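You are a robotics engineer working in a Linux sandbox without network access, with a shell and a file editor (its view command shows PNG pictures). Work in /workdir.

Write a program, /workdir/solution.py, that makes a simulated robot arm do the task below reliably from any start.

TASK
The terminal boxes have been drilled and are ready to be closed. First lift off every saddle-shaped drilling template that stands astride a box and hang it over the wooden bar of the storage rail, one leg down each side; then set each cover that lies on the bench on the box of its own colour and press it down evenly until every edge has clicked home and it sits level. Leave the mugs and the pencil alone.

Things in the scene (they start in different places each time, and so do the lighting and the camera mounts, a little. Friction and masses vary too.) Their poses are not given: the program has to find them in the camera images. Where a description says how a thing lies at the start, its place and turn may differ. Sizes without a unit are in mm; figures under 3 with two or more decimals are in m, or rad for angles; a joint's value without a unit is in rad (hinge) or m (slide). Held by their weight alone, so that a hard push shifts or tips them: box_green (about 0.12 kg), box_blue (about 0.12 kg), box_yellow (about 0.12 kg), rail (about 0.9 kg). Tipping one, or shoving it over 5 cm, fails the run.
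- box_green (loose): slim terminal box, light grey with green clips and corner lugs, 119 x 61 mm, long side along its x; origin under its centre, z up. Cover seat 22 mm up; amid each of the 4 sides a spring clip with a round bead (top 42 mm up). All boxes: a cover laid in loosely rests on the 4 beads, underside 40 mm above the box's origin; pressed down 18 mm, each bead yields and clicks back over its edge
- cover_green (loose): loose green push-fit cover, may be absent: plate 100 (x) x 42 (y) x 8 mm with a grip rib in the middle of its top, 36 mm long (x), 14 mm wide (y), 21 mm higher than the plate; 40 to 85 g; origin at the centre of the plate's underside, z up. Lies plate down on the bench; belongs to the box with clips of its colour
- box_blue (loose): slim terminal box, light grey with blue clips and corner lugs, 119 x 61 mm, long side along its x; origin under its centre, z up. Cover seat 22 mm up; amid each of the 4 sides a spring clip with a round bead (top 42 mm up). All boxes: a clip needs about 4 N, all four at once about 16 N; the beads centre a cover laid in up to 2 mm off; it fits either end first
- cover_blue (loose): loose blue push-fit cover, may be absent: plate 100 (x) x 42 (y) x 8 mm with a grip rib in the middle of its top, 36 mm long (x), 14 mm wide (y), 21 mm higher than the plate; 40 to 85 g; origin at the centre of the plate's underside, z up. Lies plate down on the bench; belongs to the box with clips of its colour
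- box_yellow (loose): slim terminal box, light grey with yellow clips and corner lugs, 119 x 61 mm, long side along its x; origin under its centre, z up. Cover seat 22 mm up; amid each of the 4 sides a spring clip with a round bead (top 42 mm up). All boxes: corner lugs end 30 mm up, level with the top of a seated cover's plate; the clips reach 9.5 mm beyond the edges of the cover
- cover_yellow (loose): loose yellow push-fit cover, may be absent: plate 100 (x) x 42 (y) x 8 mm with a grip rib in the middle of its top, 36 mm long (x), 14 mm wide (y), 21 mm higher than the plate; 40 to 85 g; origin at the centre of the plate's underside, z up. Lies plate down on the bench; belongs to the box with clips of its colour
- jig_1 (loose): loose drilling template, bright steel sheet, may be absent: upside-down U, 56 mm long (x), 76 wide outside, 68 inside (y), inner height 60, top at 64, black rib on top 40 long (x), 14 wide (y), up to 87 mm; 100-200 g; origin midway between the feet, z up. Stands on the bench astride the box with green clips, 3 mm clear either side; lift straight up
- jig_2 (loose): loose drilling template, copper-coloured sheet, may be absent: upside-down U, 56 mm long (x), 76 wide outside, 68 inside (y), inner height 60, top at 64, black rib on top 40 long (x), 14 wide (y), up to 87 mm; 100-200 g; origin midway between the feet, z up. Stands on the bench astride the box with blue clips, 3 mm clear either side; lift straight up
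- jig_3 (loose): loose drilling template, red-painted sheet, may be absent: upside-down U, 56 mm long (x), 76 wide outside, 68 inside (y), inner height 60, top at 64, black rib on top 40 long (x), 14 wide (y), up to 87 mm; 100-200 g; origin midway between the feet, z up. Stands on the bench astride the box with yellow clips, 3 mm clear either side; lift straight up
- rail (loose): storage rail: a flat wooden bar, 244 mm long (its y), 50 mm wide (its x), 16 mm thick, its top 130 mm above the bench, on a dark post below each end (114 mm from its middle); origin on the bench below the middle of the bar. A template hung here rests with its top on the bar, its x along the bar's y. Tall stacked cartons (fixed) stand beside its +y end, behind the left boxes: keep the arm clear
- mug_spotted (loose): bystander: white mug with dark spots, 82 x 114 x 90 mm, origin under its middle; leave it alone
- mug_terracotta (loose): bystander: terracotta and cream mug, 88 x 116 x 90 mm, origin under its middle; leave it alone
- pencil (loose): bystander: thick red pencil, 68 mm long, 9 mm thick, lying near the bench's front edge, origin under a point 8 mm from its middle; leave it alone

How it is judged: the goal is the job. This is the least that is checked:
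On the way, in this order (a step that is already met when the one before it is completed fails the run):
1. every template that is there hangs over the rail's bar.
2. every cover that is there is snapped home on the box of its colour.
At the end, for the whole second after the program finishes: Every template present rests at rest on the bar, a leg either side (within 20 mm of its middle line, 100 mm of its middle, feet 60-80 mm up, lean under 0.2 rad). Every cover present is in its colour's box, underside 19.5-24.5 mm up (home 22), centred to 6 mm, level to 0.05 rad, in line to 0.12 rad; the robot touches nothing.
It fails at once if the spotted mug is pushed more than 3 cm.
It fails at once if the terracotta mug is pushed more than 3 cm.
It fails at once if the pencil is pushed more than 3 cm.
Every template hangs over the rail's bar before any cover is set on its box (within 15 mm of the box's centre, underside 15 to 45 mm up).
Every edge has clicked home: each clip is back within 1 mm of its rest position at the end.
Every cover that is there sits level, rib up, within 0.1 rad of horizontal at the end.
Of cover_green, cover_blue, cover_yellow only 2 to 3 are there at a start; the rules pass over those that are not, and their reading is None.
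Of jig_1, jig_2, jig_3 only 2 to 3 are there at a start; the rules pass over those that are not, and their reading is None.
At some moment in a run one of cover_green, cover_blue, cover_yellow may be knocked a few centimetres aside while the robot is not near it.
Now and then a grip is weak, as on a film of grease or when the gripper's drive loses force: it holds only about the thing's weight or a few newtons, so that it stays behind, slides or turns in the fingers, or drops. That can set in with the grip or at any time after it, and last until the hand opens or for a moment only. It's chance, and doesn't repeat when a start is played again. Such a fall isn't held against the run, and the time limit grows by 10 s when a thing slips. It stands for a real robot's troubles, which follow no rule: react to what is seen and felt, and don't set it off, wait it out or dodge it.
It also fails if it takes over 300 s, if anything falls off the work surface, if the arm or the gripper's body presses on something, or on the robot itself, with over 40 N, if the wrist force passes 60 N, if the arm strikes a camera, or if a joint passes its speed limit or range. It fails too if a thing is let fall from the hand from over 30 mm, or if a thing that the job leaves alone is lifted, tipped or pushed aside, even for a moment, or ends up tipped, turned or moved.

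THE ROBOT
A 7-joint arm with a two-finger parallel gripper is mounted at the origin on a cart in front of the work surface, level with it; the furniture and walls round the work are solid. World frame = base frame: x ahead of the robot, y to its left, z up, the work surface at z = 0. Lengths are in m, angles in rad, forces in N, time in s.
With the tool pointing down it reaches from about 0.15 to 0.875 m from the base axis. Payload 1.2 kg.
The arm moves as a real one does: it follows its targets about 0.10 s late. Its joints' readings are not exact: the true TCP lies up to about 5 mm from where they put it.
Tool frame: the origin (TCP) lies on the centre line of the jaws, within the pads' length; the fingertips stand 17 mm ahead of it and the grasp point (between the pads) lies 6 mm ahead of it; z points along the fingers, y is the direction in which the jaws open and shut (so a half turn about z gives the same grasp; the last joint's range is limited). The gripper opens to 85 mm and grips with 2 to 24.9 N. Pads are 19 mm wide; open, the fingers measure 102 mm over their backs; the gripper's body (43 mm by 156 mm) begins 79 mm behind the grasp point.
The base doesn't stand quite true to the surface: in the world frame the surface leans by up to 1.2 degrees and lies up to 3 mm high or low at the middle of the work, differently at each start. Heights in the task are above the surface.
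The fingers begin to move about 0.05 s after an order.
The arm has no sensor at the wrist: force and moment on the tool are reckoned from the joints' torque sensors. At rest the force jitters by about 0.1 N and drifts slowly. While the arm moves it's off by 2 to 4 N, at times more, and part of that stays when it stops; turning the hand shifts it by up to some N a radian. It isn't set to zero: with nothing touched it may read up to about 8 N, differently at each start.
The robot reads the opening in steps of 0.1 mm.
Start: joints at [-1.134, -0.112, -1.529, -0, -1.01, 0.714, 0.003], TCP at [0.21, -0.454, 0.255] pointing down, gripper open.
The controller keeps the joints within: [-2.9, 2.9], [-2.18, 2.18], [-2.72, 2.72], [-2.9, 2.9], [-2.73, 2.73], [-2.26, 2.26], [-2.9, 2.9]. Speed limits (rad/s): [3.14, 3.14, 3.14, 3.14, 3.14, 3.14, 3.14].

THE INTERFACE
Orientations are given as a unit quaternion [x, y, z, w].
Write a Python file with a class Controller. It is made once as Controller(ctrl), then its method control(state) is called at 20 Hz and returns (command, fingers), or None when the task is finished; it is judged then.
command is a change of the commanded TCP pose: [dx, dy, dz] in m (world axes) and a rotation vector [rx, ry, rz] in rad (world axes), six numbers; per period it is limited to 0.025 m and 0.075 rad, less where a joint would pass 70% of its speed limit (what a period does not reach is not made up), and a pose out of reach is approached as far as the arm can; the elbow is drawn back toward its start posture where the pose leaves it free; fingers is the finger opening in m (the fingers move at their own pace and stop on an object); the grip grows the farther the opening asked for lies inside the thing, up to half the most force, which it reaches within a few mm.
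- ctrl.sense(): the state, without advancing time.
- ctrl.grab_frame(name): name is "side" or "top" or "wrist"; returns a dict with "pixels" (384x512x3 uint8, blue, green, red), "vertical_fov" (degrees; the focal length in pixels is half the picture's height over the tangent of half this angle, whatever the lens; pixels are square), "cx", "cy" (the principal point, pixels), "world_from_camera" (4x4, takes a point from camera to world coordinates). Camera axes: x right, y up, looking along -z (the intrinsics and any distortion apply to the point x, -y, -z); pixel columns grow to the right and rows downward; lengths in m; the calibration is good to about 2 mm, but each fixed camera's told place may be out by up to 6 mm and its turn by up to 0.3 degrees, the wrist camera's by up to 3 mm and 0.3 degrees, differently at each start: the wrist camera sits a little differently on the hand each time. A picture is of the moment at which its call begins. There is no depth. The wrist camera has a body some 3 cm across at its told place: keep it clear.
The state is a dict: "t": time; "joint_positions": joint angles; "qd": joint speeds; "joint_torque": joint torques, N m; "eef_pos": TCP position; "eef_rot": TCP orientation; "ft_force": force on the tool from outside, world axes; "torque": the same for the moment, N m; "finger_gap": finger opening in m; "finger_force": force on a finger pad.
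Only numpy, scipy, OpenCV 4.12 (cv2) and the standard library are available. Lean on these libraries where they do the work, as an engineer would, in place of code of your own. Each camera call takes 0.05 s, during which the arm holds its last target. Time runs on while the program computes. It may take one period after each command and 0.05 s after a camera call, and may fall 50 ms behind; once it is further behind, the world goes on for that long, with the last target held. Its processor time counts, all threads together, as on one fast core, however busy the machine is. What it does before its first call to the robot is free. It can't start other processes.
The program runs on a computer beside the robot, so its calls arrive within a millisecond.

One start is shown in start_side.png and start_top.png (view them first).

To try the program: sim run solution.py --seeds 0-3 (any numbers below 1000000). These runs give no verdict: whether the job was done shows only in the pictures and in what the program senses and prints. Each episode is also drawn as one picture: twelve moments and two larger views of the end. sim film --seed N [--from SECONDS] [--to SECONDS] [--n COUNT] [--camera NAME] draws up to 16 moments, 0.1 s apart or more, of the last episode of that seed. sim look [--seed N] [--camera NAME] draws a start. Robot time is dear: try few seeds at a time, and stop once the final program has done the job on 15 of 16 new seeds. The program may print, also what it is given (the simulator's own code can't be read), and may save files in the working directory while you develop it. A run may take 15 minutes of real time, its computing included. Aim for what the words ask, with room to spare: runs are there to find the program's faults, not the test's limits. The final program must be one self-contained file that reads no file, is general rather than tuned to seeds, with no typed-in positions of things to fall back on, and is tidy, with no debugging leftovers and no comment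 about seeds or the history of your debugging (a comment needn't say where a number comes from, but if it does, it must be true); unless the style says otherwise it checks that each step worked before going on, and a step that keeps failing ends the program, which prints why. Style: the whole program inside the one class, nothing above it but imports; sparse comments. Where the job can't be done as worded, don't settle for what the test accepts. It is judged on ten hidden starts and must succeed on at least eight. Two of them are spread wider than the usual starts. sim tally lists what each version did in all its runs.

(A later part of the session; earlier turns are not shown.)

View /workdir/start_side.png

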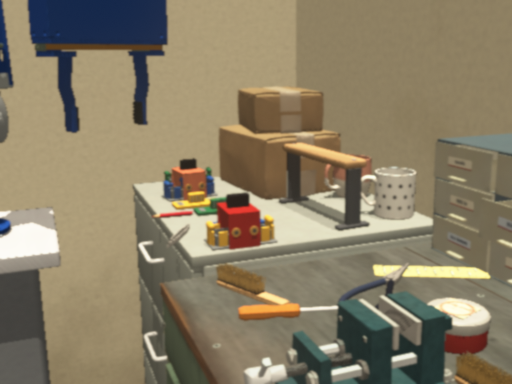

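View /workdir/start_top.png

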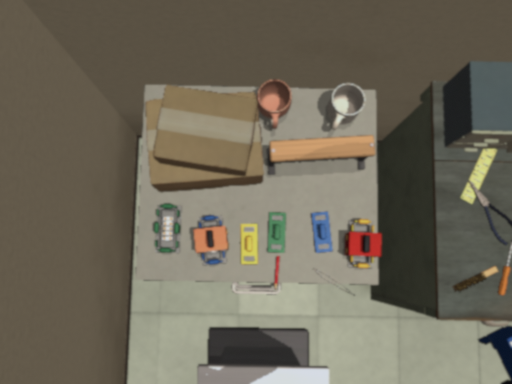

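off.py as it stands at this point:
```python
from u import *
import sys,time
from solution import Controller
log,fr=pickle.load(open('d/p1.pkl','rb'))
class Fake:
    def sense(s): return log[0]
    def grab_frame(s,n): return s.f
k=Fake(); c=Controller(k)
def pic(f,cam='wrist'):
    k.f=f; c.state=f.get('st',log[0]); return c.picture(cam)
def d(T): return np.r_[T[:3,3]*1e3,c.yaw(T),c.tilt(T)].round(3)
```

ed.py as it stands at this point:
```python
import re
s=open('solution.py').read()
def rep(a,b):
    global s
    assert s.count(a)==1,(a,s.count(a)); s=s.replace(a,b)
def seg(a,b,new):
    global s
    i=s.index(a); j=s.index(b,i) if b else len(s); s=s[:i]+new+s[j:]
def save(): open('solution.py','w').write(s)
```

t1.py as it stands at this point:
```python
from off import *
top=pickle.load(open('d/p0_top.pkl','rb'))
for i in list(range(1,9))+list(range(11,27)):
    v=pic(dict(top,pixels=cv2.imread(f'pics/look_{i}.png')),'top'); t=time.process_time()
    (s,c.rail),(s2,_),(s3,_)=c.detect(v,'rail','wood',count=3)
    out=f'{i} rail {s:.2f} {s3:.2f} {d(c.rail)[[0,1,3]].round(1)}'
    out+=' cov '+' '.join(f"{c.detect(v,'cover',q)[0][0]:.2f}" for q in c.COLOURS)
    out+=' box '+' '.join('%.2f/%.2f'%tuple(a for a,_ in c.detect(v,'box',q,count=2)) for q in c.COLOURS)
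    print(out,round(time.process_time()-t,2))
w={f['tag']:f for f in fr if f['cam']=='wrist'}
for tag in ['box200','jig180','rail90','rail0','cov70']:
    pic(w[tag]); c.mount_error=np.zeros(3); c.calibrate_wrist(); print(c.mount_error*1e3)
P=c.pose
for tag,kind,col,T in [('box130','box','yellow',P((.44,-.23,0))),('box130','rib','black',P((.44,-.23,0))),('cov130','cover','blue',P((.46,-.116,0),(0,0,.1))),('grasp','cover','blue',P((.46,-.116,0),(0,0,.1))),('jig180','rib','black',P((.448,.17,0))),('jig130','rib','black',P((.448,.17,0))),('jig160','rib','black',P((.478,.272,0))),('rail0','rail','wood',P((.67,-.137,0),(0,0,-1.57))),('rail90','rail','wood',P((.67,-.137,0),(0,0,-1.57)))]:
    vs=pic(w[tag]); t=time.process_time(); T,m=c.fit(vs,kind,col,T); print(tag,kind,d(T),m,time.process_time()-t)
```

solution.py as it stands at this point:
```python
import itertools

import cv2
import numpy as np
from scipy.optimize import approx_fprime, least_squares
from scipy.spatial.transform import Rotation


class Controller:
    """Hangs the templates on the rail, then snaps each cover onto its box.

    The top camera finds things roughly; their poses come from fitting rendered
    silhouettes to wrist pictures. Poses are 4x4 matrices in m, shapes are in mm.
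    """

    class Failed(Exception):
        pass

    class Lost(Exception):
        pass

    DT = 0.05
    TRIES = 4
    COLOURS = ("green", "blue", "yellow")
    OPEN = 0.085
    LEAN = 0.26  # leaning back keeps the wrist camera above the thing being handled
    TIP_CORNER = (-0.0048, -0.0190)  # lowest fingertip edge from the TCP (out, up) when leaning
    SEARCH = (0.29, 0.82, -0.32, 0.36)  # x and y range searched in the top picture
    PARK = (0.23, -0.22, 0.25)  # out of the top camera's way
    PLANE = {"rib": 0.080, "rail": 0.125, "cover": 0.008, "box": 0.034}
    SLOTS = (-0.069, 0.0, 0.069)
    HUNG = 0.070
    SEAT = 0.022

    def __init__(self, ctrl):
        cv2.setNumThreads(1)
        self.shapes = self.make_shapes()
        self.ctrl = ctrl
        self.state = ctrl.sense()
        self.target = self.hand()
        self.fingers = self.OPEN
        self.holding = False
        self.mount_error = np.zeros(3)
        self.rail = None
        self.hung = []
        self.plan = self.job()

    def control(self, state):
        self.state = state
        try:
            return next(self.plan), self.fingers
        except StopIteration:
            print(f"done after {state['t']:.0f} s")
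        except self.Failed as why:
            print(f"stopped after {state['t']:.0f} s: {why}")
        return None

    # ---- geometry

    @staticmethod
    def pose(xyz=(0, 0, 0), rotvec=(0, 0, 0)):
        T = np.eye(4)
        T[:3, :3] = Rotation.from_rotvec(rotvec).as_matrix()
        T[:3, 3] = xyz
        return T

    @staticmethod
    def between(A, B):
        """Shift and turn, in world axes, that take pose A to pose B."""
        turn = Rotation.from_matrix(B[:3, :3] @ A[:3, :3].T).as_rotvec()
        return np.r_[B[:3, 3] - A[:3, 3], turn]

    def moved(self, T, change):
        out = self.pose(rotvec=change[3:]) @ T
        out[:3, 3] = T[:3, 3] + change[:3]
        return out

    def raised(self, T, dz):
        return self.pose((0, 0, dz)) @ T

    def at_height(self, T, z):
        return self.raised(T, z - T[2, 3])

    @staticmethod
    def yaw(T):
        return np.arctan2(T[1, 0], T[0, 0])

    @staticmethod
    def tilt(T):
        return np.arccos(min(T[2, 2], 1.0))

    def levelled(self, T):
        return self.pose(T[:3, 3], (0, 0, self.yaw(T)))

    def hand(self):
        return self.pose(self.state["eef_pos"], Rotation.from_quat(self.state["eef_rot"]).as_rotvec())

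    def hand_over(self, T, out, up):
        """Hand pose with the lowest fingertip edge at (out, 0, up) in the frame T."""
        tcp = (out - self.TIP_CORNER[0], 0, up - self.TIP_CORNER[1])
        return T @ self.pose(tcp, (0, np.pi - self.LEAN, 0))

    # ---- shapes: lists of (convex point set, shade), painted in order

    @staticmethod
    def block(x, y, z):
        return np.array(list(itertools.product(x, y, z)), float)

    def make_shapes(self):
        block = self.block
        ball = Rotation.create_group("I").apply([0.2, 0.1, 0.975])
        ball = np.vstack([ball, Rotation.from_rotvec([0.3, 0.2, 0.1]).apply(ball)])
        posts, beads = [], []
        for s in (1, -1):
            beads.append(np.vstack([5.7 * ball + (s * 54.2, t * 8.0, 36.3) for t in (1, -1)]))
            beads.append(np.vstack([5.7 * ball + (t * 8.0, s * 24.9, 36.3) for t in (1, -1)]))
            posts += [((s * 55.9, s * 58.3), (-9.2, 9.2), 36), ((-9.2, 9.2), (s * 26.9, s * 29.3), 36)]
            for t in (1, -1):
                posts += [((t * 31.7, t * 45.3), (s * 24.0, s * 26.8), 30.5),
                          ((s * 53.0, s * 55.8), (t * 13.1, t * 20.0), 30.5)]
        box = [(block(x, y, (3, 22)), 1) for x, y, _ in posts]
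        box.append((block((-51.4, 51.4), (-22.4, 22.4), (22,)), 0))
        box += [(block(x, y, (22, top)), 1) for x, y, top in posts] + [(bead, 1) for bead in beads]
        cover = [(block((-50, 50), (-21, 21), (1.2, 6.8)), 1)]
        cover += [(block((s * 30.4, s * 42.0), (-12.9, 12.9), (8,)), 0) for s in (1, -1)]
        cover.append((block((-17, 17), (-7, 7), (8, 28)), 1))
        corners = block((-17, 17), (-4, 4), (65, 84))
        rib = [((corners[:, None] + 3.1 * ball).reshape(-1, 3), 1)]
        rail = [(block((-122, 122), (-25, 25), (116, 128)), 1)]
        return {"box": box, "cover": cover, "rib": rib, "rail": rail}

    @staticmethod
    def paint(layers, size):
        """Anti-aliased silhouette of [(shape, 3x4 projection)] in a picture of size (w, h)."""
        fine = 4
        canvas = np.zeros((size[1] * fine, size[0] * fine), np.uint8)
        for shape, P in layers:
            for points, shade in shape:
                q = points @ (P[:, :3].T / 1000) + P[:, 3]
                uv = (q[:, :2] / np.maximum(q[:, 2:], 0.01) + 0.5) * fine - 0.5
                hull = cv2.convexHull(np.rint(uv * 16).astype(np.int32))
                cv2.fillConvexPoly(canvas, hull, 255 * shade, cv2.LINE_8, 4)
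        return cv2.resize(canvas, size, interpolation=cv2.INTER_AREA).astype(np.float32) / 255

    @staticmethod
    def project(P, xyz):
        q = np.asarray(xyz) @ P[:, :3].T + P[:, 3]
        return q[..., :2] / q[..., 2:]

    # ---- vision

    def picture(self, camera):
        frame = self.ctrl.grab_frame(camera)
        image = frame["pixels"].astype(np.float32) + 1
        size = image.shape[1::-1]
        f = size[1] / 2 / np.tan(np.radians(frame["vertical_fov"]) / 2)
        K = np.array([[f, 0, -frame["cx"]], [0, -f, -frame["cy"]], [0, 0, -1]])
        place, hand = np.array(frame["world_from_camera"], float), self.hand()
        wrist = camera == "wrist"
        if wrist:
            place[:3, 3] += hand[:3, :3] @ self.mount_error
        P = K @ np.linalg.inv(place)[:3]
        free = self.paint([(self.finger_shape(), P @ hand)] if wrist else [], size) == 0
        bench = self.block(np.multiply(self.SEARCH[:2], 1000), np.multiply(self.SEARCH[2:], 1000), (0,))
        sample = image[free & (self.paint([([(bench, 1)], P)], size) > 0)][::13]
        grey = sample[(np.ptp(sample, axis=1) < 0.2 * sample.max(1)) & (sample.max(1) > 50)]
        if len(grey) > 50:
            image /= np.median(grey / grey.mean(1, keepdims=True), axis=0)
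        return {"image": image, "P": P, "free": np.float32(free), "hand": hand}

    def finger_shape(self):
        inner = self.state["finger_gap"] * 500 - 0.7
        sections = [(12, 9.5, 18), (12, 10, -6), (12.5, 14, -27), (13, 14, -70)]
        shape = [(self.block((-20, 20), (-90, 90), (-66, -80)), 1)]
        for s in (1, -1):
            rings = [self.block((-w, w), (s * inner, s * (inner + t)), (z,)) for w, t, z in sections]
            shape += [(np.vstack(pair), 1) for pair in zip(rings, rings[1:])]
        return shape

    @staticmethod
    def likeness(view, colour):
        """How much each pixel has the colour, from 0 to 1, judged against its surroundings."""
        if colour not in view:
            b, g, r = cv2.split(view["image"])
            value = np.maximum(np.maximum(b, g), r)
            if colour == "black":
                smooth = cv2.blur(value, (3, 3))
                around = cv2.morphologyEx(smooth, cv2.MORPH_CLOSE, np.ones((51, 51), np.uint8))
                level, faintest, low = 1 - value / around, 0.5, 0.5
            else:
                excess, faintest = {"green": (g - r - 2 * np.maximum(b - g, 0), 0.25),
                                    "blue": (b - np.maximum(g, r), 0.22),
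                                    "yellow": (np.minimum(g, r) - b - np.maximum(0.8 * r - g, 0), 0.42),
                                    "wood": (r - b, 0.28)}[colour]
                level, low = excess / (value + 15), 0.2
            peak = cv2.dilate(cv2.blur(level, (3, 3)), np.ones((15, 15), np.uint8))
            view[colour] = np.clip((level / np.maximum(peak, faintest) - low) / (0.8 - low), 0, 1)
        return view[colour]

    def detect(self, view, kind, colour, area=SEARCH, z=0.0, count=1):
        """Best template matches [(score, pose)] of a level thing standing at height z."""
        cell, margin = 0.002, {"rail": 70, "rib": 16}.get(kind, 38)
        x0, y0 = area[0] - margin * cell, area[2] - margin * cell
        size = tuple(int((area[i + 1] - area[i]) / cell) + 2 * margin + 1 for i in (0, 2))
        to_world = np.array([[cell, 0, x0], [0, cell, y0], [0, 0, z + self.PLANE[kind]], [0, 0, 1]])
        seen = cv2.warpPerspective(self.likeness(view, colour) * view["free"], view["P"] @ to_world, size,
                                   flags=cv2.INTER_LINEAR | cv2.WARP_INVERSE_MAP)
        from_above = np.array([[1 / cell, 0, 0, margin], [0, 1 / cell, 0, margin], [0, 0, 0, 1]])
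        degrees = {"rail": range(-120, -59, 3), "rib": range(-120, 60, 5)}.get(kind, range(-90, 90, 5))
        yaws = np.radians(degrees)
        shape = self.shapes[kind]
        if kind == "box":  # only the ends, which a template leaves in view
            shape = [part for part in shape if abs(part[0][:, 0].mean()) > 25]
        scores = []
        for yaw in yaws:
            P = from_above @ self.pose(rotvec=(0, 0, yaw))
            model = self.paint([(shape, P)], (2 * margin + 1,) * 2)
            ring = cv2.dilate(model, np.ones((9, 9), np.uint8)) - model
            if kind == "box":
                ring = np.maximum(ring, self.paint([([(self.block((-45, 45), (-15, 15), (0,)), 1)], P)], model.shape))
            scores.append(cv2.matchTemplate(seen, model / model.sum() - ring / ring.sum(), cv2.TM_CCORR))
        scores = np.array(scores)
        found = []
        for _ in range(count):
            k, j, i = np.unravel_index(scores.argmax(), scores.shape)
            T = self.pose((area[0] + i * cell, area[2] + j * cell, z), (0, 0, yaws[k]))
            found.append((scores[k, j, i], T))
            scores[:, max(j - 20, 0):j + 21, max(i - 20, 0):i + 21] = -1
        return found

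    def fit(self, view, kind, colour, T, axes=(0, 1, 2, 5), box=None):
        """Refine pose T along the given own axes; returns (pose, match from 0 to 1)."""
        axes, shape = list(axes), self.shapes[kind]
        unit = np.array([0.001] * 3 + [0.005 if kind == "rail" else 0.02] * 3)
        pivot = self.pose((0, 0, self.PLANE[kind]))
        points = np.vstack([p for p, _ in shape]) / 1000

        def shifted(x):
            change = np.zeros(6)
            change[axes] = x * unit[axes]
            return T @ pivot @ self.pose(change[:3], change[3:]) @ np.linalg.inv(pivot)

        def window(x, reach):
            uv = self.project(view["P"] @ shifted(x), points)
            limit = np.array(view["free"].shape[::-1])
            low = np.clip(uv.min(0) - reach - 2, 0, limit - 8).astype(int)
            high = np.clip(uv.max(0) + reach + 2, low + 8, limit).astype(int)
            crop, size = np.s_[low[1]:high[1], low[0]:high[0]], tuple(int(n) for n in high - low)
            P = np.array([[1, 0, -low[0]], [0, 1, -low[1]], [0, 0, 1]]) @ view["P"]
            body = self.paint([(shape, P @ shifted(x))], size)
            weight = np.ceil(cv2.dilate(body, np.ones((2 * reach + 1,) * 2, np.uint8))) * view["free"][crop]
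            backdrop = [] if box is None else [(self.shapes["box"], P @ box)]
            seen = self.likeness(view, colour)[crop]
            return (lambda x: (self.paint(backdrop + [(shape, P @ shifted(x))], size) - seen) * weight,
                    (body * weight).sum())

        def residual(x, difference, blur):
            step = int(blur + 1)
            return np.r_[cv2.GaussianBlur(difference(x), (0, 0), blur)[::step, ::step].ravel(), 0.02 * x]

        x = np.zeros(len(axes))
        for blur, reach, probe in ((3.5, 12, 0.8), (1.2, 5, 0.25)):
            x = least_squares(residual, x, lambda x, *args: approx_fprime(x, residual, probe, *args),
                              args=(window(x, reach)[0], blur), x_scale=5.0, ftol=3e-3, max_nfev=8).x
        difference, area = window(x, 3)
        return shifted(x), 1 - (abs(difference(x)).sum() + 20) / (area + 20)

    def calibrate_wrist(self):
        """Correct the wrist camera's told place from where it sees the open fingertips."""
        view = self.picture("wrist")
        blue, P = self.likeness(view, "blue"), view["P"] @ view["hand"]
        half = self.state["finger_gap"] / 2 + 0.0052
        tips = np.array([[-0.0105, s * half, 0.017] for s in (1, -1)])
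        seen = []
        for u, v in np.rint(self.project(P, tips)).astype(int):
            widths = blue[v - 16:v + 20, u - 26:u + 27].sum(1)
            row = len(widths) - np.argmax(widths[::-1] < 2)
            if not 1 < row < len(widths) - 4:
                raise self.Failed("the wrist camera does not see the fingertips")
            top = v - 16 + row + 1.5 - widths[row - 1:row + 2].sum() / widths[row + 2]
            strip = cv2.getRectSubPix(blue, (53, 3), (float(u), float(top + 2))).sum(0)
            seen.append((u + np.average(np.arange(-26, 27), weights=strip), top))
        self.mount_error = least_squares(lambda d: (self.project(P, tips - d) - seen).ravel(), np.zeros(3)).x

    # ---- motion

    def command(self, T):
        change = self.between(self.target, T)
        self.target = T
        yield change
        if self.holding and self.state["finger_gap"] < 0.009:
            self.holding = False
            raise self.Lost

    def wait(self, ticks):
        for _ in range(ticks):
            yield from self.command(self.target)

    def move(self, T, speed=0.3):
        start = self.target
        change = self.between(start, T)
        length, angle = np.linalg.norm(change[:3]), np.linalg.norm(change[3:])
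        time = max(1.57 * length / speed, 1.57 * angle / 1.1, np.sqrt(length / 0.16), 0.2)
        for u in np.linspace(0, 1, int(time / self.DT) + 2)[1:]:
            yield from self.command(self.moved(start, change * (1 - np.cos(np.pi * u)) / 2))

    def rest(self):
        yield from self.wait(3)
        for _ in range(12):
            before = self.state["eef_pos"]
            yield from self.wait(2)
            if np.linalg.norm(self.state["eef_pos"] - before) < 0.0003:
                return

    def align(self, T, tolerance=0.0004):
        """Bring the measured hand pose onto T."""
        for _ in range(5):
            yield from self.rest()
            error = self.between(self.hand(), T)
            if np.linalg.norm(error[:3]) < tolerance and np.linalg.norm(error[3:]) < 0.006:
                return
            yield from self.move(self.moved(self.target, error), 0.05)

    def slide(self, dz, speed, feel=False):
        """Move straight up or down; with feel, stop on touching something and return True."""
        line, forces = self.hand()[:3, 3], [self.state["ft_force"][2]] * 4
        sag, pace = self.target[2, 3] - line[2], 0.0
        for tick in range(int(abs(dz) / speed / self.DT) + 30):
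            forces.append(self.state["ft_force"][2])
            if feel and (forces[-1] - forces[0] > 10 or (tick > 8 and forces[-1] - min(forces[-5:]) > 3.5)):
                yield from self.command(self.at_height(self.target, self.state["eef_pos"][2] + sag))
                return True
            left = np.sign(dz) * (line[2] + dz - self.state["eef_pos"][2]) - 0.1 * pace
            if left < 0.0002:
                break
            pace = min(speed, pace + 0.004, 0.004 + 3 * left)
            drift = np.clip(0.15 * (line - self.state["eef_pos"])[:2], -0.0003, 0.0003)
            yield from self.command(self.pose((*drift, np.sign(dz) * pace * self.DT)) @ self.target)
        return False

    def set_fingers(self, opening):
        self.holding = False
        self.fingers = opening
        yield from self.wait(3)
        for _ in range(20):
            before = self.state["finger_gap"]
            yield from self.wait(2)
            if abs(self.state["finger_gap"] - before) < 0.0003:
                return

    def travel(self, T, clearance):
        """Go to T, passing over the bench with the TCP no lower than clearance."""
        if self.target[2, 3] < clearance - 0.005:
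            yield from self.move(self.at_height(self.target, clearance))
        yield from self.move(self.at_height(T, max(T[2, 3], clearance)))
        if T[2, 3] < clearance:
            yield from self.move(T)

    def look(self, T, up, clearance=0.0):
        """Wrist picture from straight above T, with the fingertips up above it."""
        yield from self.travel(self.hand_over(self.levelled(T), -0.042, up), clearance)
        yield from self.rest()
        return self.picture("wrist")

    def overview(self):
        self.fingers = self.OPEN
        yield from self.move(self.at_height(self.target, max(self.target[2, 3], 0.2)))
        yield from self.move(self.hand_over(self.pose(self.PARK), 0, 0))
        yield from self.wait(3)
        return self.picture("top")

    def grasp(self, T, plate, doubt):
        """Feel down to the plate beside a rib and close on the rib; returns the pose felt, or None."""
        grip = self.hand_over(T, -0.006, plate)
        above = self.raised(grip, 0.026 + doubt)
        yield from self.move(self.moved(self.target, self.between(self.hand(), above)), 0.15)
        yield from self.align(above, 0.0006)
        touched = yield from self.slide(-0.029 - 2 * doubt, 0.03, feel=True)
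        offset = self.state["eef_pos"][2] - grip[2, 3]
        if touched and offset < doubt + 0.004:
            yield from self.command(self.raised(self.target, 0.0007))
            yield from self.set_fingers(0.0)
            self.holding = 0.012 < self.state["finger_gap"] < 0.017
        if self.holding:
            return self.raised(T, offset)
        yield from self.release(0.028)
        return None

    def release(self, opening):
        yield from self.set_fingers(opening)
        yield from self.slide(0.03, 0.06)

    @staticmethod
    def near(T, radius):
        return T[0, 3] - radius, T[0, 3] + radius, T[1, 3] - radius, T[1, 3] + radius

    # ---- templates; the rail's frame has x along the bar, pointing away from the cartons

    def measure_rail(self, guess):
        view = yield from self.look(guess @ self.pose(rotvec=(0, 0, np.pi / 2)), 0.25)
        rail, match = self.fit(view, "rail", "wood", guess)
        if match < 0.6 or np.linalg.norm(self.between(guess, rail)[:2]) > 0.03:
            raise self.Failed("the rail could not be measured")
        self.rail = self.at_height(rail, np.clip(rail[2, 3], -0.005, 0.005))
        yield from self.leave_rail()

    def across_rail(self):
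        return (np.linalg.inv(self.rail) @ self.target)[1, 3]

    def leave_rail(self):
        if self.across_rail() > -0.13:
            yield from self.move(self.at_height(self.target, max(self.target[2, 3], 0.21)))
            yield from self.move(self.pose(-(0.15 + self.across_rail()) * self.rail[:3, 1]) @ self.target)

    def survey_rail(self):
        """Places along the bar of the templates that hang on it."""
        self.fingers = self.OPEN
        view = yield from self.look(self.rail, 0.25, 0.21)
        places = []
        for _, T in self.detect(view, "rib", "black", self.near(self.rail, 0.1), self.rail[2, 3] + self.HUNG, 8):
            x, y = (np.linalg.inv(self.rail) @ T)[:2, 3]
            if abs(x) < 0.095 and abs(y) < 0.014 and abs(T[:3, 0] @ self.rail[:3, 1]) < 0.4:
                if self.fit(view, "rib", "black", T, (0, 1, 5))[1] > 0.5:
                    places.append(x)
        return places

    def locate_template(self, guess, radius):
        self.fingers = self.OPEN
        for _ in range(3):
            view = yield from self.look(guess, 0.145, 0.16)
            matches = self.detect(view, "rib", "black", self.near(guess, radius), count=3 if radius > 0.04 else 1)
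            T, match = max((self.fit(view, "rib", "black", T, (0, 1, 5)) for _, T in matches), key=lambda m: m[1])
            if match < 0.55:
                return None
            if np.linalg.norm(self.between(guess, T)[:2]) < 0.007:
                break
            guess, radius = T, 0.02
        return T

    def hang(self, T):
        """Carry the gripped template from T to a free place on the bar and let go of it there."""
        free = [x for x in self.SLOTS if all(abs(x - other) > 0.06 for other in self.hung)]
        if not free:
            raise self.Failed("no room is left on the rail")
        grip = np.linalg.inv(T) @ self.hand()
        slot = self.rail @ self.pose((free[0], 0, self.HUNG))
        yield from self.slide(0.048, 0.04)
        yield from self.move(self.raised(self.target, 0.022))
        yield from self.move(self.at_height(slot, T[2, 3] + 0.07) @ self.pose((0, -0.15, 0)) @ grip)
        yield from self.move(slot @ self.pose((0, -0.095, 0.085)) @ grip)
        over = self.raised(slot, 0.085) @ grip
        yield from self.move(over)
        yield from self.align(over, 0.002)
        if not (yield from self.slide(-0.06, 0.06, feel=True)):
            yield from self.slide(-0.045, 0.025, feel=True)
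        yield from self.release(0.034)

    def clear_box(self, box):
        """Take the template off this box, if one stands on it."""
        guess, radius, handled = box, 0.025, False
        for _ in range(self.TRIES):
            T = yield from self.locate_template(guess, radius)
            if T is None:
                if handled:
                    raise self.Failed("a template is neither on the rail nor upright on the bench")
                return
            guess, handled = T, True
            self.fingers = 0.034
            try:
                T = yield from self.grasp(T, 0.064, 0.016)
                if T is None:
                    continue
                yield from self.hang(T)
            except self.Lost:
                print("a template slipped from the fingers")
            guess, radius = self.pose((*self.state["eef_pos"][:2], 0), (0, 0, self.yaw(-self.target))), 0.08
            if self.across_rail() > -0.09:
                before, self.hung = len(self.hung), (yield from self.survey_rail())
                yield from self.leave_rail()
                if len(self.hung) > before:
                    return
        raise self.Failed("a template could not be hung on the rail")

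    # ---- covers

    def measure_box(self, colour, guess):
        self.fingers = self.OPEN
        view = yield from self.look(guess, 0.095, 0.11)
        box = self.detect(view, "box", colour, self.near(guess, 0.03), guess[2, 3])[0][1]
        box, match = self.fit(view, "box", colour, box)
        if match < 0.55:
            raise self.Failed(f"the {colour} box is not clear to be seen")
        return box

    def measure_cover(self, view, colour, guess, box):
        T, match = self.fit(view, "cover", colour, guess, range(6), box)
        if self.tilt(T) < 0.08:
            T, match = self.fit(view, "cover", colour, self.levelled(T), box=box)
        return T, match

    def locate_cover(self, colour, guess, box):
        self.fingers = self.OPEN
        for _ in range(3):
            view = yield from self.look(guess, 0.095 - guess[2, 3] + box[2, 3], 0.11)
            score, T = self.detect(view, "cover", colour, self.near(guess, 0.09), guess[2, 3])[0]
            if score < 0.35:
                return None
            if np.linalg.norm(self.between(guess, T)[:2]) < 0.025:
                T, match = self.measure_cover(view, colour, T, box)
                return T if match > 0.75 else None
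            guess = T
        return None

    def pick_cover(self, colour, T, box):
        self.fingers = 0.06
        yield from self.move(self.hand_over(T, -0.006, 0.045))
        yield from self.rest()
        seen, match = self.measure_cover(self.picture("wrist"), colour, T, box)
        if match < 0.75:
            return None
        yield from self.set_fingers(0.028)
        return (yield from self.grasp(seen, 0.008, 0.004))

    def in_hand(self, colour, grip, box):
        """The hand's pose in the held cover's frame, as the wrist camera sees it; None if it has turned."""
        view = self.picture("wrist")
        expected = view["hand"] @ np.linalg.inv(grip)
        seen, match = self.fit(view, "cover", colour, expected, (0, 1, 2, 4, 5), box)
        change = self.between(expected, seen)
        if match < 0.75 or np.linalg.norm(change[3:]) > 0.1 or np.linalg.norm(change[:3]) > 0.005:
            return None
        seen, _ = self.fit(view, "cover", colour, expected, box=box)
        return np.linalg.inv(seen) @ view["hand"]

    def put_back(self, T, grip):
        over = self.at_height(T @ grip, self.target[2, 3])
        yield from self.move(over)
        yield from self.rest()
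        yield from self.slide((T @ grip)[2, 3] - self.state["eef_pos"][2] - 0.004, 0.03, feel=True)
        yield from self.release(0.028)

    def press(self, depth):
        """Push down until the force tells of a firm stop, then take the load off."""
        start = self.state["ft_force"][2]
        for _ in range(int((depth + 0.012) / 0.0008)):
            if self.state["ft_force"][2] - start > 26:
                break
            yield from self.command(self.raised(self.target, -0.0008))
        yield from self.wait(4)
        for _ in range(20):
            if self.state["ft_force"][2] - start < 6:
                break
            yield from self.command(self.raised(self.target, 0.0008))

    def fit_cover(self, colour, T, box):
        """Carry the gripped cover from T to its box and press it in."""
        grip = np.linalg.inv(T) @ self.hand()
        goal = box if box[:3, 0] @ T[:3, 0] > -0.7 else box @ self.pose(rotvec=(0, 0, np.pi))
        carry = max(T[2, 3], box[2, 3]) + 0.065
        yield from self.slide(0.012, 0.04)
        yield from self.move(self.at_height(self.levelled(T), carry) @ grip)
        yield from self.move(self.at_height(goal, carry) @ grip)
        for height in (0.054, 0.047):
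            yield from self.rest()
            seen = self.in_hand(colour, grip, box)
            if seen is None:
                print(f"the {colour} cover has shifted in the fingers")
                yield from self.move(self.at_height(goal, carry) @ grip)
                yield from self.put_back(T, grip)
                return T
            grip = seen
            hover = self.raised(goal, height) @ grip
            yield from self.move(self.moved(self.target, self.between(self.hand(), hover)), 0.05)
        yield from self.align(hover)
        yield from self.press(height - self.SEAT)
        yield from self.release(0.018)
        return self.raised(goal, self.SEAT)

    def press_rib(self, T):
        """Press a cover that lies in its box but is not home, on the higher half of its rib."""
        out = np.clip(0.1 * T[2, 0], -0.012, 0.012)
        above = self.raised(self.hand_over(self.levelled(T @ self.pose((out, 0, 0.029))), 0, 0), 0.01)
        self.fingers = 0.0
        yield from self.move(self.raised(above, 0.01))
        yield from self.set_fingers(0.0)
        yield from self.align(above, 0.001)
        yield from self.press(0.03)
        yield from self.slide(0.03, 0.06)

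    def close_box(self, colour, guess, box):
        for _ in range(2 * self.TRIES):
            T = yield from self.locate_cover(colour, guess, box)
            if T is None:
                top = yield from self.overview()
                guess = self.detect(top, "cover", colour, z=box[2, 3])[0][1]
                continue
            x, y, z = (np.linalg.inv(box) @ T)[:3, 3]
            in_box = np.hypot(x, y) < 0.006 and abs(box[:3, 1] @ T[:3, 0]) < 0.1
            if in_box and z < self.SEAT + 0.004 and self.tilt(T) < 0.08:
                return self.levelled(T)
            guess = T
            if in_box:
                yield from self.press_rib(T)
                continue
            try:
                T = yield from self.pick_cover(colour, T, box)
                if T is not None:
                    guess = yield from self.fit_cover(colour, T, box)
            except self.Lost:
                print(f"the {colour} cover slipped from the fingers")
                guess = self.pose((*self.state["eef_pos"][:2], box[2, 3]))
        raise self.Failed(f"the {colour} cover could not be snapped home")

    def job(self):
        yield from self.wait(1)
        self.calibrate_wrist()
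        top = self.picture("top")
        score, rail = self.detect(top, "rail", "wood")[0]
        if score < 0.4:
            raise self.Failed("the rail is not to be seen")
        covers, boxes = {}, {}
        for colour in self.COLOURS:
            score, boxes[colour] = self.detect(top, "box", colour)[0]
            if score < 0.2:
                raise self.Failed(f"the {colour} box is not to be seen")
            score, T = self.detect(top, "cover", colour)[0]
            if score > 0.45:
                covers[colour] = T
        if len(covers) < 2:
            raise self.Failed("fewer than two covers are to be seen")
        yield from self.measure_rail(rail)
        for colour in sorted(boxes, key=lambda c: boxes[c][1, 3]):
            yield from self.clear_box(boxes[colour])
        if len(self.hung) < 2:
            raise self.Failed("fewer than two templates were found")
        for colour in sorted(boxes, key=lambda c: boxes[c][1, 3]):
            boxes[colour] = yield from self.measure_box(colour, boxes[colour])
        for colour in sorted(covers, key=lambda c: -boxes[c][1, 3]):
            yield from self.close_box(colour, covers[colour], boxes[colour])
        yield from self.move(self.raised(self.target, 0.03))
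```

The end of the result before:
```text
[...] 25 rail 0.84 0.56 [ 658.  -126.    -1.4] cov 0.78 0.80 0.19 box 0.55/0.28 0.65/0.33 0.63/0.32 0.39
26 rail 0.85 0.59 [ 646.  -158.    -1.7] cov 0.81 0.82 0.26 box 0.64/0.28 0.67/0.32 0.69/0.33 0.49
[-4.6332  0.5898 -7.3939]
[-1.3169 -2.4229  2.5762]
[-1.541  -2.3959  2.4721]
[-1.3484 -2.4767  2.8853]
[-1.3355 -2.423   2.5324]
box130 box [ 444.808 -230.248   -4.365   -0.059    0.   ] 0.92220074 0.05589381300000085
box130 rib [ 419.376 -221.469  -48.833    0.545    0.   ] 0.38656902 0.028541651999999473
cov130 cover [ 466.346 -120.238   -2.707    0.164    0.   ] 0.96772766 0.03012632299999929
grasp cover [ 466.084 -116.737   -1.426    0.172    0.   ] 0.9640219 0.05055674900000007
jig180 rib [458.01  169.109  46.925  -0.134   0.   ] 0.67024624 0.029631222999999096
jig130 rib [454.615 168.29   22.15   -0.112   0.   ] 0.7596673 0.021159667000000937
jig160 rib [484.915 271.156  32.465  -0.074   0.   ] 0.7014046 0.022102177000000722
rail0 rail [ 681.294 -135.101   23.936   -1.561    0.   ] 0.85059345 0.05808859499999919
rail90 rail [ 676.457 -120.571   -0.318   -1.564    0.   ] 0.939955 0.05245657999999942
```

```bash
cd /workdir; cat > t3.py <<'E'
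from off import *
w={f['tag']:f for f in fr if f['cam']=='wrist'}
w['st']=pickle.load(open('d/p0_wrist.pkl','rb'))
ims=[]
for t,col in [('st','blue'),('box200','blue'),('jig130','black'),('jig160','black'),('rail0','wood'),('box130','black')]:
    v=pic(w[t]); ims.append(np.uint8(np.dstack([c.likeness(v,col)]*3)*255))
cv2.imwrite('m.png',np.vstack([np.hstack(ims[:3]),np.hstack(ims[3:])]))
E
python3 t3.py
```

View /workdir/m.png

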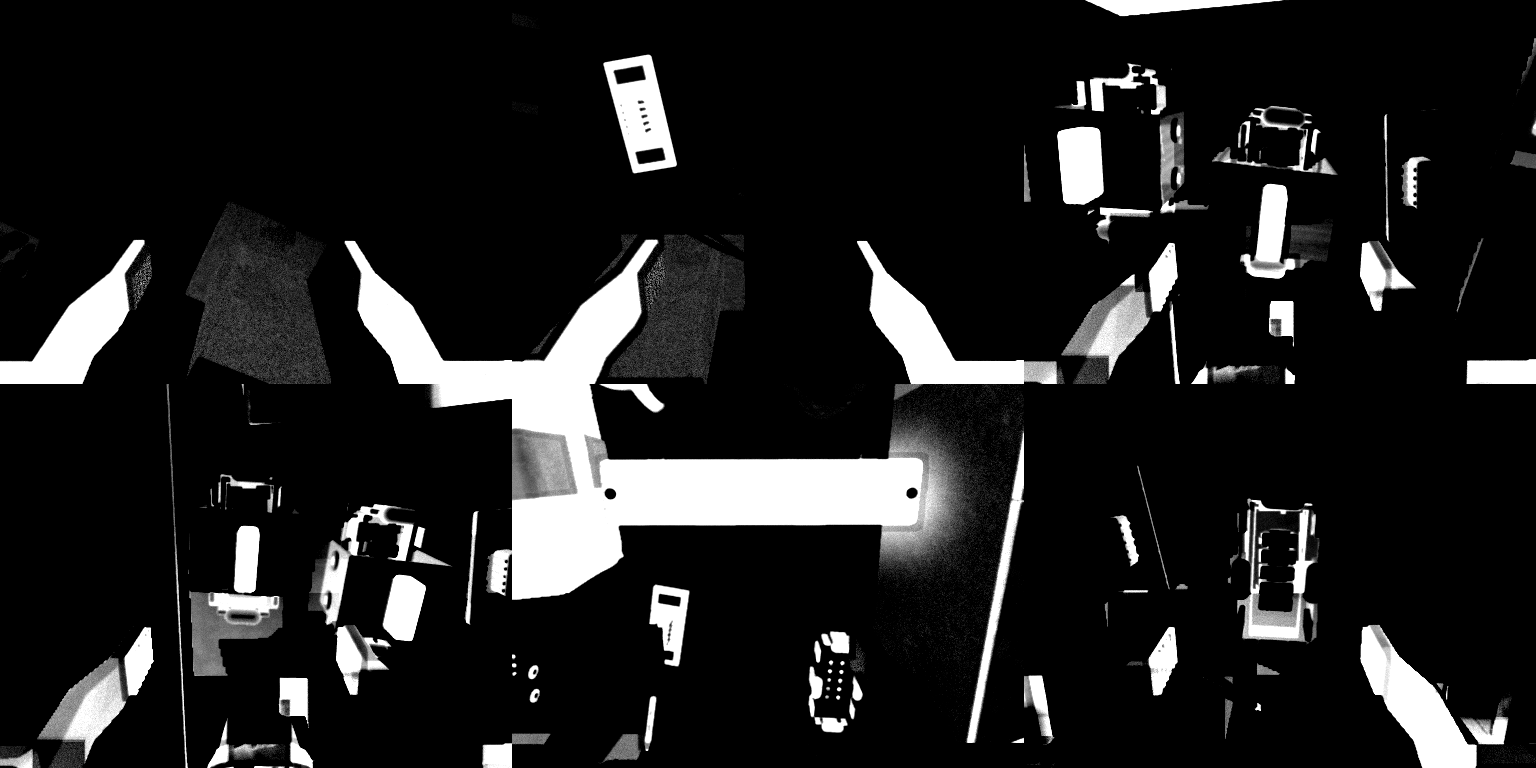

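```bash
cd /workdir; cat > e2.py <<'E'
from ed import *
rep("1 - value / around, 0.5, 0.5","1 - value / around, 0.5, 0.6")
rep("""                level, low = excess / (value + 15), 0.2
""","""                if colour == "wood":  # keeps the bar's glare off a dark background
                    value = cv2.dilate(value, np.ones((25, 25), np.uint8))
                level, low = excess / (value + 15), 0.2
""")
rep("- low) / (0.8 - low), 0, 1)","- low) / (0.72 + 0.3 * low - low), 0, 1)".replace("0.72 + 0.3 * low - low","high - low"))
rep("level, faintest, low = 1 - value / around, 0.5, 0.6","level, faintest, low, high = 1 - value / around, 0.5, 0.6, 0.88")
rep("level, low = excess / (value + 15), 0.2","level, low, high = excess / (value + 15), 0.2, 0.8")
rep("""        half = self.state["finger_gap"] / 2""","""        blue = blue * cv2.dilate(np.float32(cv2.blur(blue, (3, 3)) > 0.9), np.ones((7, 7), np.uint8))
        half = self.state["finger_gap"] / 2""")
rep("if score < 0.2:","if score < 0.35:")
save()
E
python3 e2.py; python3 t1.py | tail -15
cat > dbg_tail.py <<'E'


import pickle, time as _time, os
Base = Controller
class Controller(Base):
    def __init__(s, ctrl):
        s.L=[]; s.F=[]; s.frames=[]; s.ev=[]
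        class C:
            sense=staticmethod(ctrl.sense)
            @staticmethod
            def grab_frame(n):
                f=ctrl.grab_frame(n); s.frames.append(dict(f,cam=n,st=s.state,me=s.mount_error.copy())); return f
        super().__init__(C)
    def say(s,*a):
        s.ev.append('%6.1f '%s.state['t']+' '.join(str(x) for x in a))
    def d(s,T): return '%.1f %.1f %.1f yaw %.3f tilt %.3f'%(*(T[:3,3]*1e3),s.yaw(T),s.tilt(T))
    def fit(s,view,kind,colour,T,axes=(0,1,2,5),box=None):
        R,m=super().fit(view,kind,colour,T,axes,box)
        s.say('fit',len(s.frames)-1,kind,colour,len(list(axes)),s.d(R),'m %.2f'%m,'d',np.round(s.between(T,R)[:3]*1e3,1))
        s.F.append((len(s.frames)-1,kind,colour,R,m)); return R,m
    def calibrate_wrist(s):
        super().calibrate_wrist(); s.say('mount',np.round(s.mount_error*1e3,2))
    def grasp(s,T,*a):
        r=yield from super().grasp(T,*a); s.say('grasp',None if r is None else 'dz %.1f'%((r[2,3]-T[2,3])*1e3),s.state['finger_gap']); return r
    def slide(s,dz,speed,feel=False):
        r=yield from super().slide(dz,speed,feel)
        if feel: s.say('slide',round(dz,3),r,np.round(s.state['eef_pos']*1e3,1))
        return r
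    def press(s,*a):
        n=len(s.L); r=yield from super().press(*a)
        s.say('press',' '.join('%.0f:%.0f'%(l['eef_pos'][2]*1e3,l['ft_force'][2]-s.L[n]['ft_force'][2]) for l in s.L[n::2])); return r
    def control(s,st):
        s.L.append(dict(st,cmd=s.target[:3,3].copy(),g=s.fingers,hold=s.holding))
        try: r=super().control(st)
        except Exception:
            import traceback; print(traceback.format_exc()); r=None
        if r is None:
            s.say('end')
            for n in('top','side'): s.ctrl.grab_frame(n)
            k=len([f for f in os.listdir('d') if f.startswith('r')]); k='%d_%d'%(k//2,os.getpid()%1000+int(abs(s.L[0]['ft_force'][0])*1e5)%1000)
            pickle.dump((s.L,s.frames,s.F),open(f'd/r{k}.pkl','wb')); open(f'd/r{k}.txt','w').write('\n'.join(s.ev)+'\n')
            h=[l for l in s.L if l['hold']]
            print('log',k,'minforce %.1f'%min([l['finger_force'] for l in h]+[99]))
        return r
E
cat > go.sh <<'E'
cat solution.py dbg_tail.py $2 > dbg.py; sim run dbg.py --seeds $1 --film
E
cat > show.py <<'E'
from off import *
L,frames,F=pickle.load(open(f'd/r{sys.argv[1]}.pkl','rb'))
idx=[int(a) for a in sys.argv[2:]] or range(len(frames))
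ims=[]
for i in idx:
    f=frames[i]; c.mount_error=f['me']; v=pic(f,f['cam']); im=f['pixels'].copy()
    for j,kind,col,T,m in F:
        if j==i%len(frames):
            b=c.paint([(c.shapes[kind],v['P']@T)],(512,384))
            cv2.drawContours(im,cv2.findContours(np.uint8(b>.5),cv2.RETR_LIST,1)[0],-1,(255,0,255) if m>.55 else (255,255,0),1)
    cv2.putText(im,'%d t=%.1f'%(i,f['st']['t']),(5,20),0,.7,(0,0,255),2); ims.append(im)
n=5 if len(ims)>12 else 3
ims+=[ims[0]*0]*((-len(ims))%n)
m=np.vstack([np.hstack(ims[i:i+n]) for i in range(0,len(ims),n)])
cv2.imwrite('m.png',cv2.resize(m,None,fx=.75,fy=.75,interpolation=cv2.INTER_AREA) if n==5 else m)
E
sh go.sh 1; cat d/r0_*.txt
```

```text
26 rail 0.89 0.62 [ 646.  -158.    -1.7] cov 0.81 0.82 0.26 box 0.64/0.28 0.67/0.32 0.69/0.33 0.41
[-1.2032 -2.2832  2.7649]
[-1.3169 -2.4229  2.5762]
[-1.5325 -2.4012  2.4901]
[-1.3484 -2.4767  2.8853]
[-1.3392 -2.4255  2.5251]
box130 box [ 444.827 -230.253   -4.314   -0.059    0.   ] 0.9223565 0.07748800000000067
box130 rib [ 387.465 -222.085 -115.503    0.123    0.   ] 0.16926062 0.02757394099999999
cov130 cover [ 466.355 -120.245   -2.672    0.164    0.   ] 0.9680234 0.02608366999999845
grasp cover [ 466.093 -116.733   -1.41     0.171    0.   ] 0.9638717 0.03409131699999968
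jig180 rib [453.573 168.656  29.206  -0.117   0.   ] 0.6319072 0.024426768999999737
jig130 rib [447.981 168.082  -4.724  -0.112   0.   ] 0.9260521 0.029055702999999156
jig160 rib [484.378 271.043  28.938  -0.067   0.   ] 0.68532515 0.02183279700000007
rail0 rail [ 679.845 -129.955   13.91    -1.56     0.   ] 0.8715638 0.05645842300000048
rail90 rail [ 677.051 -116.569   -6.65    -1.566    0.   ] 0.9437451 0.04799250700000002
seed 1: ran (140.47 s, 1.02 s of it while the program computed)
  peaks (forces smoothed over 0.04 s; joint_speed as a share of its limit): {'wrist_N': 29.95, 'joint_speed': 0.53}
  printed:
    the blue cover has shifted in the fingers
    stopped after 139 s: the blue cover could not be snapped home
    log 0_1104 minforce 12.2
seed 1 drawn, picture: /workdir/pics/film_3_1.png
1 run
   0.1 mount [-1.13 -2.5   3.06]
   3.6 fit 2 rail wood 4 678.5 -129.6 11.5 yaw -1.564 tilt 0.000 m 0.87 d [ 6.5  6.4 11.5]
   6.1 fit 3 rib black 3 430.3 -240.8 0.0 yaw 0.041 tilt 0.000 m 0.29 d [1.3 0.2 0. ]
   8.8 fit 4 rib black 3 450.6 167.7 0.0 yaw -0.122 tilt 0.000 m 0.88 d [-0.4  0.7  0. ]
  11.6 slide -0.061 True [450.6 169.   82.9]
  12.0 grasp dz -0.1 0.013965
  20.9 slide -0.06 False [680.  -60.6 183.7]
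  22.5 slide -0.045 True [680.  -60.5 150. ]
  25.9 fit 5 rib black 3 678.8 -63.9 75.0 yaw -1.560 tilt 0.000 m 0.79 d [ 0.3 -0.4  0. ]
  29.7 fit 6 rib black 3 482.1 270.7 0.0 yaw -0.067 tilt 0.000 m 0.86 d [-0.9 -0.3  0. ]
  32.7 slide -0.061 True [481.4 271.9  82.2]
  33.1 grasp dz -0.8 0.013965
  42.1 slide -0.06 False [ 679.8 -129.6  183.9]
  43.8 slide -0.045 True [ 679.9 -129.5  149.7]
  47.6 fit 7 rib black 3 678.8 -64.1 75.0 yaw -1.561 tilt 0.000 m 0.79 d [0.3 1.4 0. ]
  47.6 fit 7 rib black 3 671.6 -129.6 75.0 yaw -1.561 tilt 0.000 m 0.81 d [ 1.1 -0.   0. ]
  51.5 fit 8 box yellow 4 446.3 -230.6 -4.4 yaw -0.059 tilt 0.000 m 0.92 d [ 0.3 -0.6 -4.4]
  54.2 fit 9 box green 4 451.7 166.0 -5.2 yaw -0.106 tilt 0.000 m 0.90 d [-0.3  0.  -5.2]
  55.4 fit 10 box blue 4 479.2 271.3 -6.2 yaw -0.054 tilt 0.000 m 0.90 d [-0.8  1.3 -6.2]
  59.7 fit 12 cover blue 6 429.6 -62.6 -2.9 yaw 0.016 tilt 0.028 m 0.98 d [-0.4 -0.6 -2.9]
  59.7 fit 12 cover blue 4 429.6 -62.6 -2.9 yaw 0.015 tilt 0.000 m 0.98 d [0. 0. 0.]
  60.8 fit 13 cover blue 6 429.3 -62.4 -2.7 yaw 0.016 tilt 0.032 m 0.98 d [-0.3  0.2  0.2]
  60.8 fit 13 cover blue 4 429.4 -62.4 -1.9 yaw 0.015 tilt 0.000 m 0.97 d [ 0.1 -0.1  0.7]
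  64.2 slide -0.037 True [429.2 -62.5  27.6]
  64.5 grasp dz 2.5 0.013965
  68.0 fit 14 cover blue 5 481.0 269.8 65.5 yaw -0.057 tilt 0.017 m 0.99 d [ 0.8 -0.3 -2.5]
  68.0 fit 14 cover blue 4 481.1 269.7 66.0 yaw -0.054 tilt 0.008 m 0.98 d [ 1.  -0.3 -2. ]
  68.9 fit 15 cover blue 5 479.8 271.6 47.9 yaw -0.058 tilt 0.012 m 0.98 d [-0.1  0.1 -0.1]
  68.9 fit 15 cover blue 4 479.8 271.5 48.0 yaw -0.054 tilt 0.001 m 0.98 d [ 0. -0.  0.]
  75.2 press 70:0 69:2 67:3 66:5 66:10 66:13 65:14 64:14 61:6 57:5 55:5 51:-0 49:1 49:3 48:6 48:10 48:13 48:16 48:18 48:22 48:25 48:27 48:29 48:29 48:28 48:27 48:23 48:19 48:15 48:12 48:9 48:6
  78.5 fit 16 cover blue 6 477.2 269.3 21.9 yaw -0.043 tilt 0.049 m 0.91 d [ 0.1 -2.   6.1]
  78.5 fit 16 cover blue 4 477.2 269.5 22.3 yaw -0.043 tilt 0.000 m 0.90 d [-0.   0.2  0.4]
  83.9 press 80:0 79:0 78:0 76:0 74:0 73:0 71:1 70:1 69:6 69:10 69:13 69:16 69:17 69:21 69:23 68:25 68:28 68:28 68:28 68:28 68:28 68:24 69:20 69:17 69:13 69:11 69:8 69:4
  86.7 fit 17 cover blue 6 476.1 268.6 24.9 yaw -0.043 tilt 0.010 m 0.87 d [-1.  -0.9  2.6]
  86.7 fit 17 cover blue 4 476.1 268.7 24.9 yaw -0.045 tilt 0.000 m 0.87 d [-0.1  0.1 -0. ]
  91.8 press 83:0 82:0 81:-0 79:0 77:1 76:1 74:1 72:0 71:0 69:3 69:7 69:8 69:11 69:14 69:17 69:19 69:22 68:24 68:26 68:26 68:26 68:26 68:25 68:25 68:21 69:17 69:14 69:12 69:9 69:6
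  94.6 fit 18 cover blue 6 475.3 266.7 30.0 yaw -0.044 tilt 0.222 m 0.84 d [ 1.2 -2.   5.2]
  95.9 fit 19 cover blue 6 479.6 269.3 34.8 yaw -0.020 tilt 0.154 m 0.85 d [4.4 2.6 4.8]
  98.8 slide -0.037 True [476.2 272.6  60.1]
  99.2 grasp dz -1.2 0.013965
 101.2 fit 20 cover blue 5 477.0 273.0 99.4 yaw -0.136 tilt 0.117 m 0.81 d [-2.5  1.8 -1.6]
 105.0 slide -0.072 True [477.7 268.3  59. ]
 108.3 fit 21 cover blue 6 477.4 268.0 30.3 yaw -0.026 tilt 0.271 m 0.86 d [-0.2  0.7 -3.3]
 113.9 press 91:0 90:0 88:1 86:1 85:2 83:2 82:2 80:2 78:1 77:1 75:0 74:-0 72:0 70:1 69:4 69:8 69:11 69:14 69:17 69:21 69:20 69:25 68:29 68:29 68:29 68:29 69:27 69:23 69:20 69:16 69:13 69:10 69:8 69:5
 116.7 fit 22 cover blue 6 476.6 267.1 27.7 yaw -0.012 tilt 0.172 m 0.85 d [ 1.2  1.1 -2.6]
 122.0 press 88:0 87:0 85:1 83:1 82:1 80:0 78:1 77:0 75:0 74:0 72:1 70:1 69:4 69:7 69:10 69:14 69:17 69:21 69:24 69:24 69:29 69:29 69:29 69:29 69:26 69:23 69:19 69:16 69:13 69:11 69:8 69:5
 124.7 fit 23 cover blue 6 475.9 266.4 29.0 yaw -0.004 tilt 0.155 m 0.83 d [1.3 1.3 1.4]
 130.2 press 89:0 88:0 86:1 85:1 83:1 81:0 80:1 78:0 77:0 75:0 73:0 72:-1 70:-1 69:3 69:6 69:8 69:11 69:15 69:19 69:23 69:23 69:26 69:26 69:26 69:26 69:26 69:26 69:22 69:19 69:16 69:12 69:9 69:6
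 133.0 fit 24 cover blue 6 474.8 265.2 29.4 yaw -0.000 tilt 0.091 m 0.82 d [0.9 0.8 0.3]
 134.2 fit 25 cover blue 6 478.7 264.8 36.8 yaw -0.015 tilt 0.242 m 0.82 d [ 3.8 -0.4  7.4]
 137.5 slide -0.037 False [474.9 266.8  56.4]
 139.1 grasp None 0.028035
 139.1 end
```

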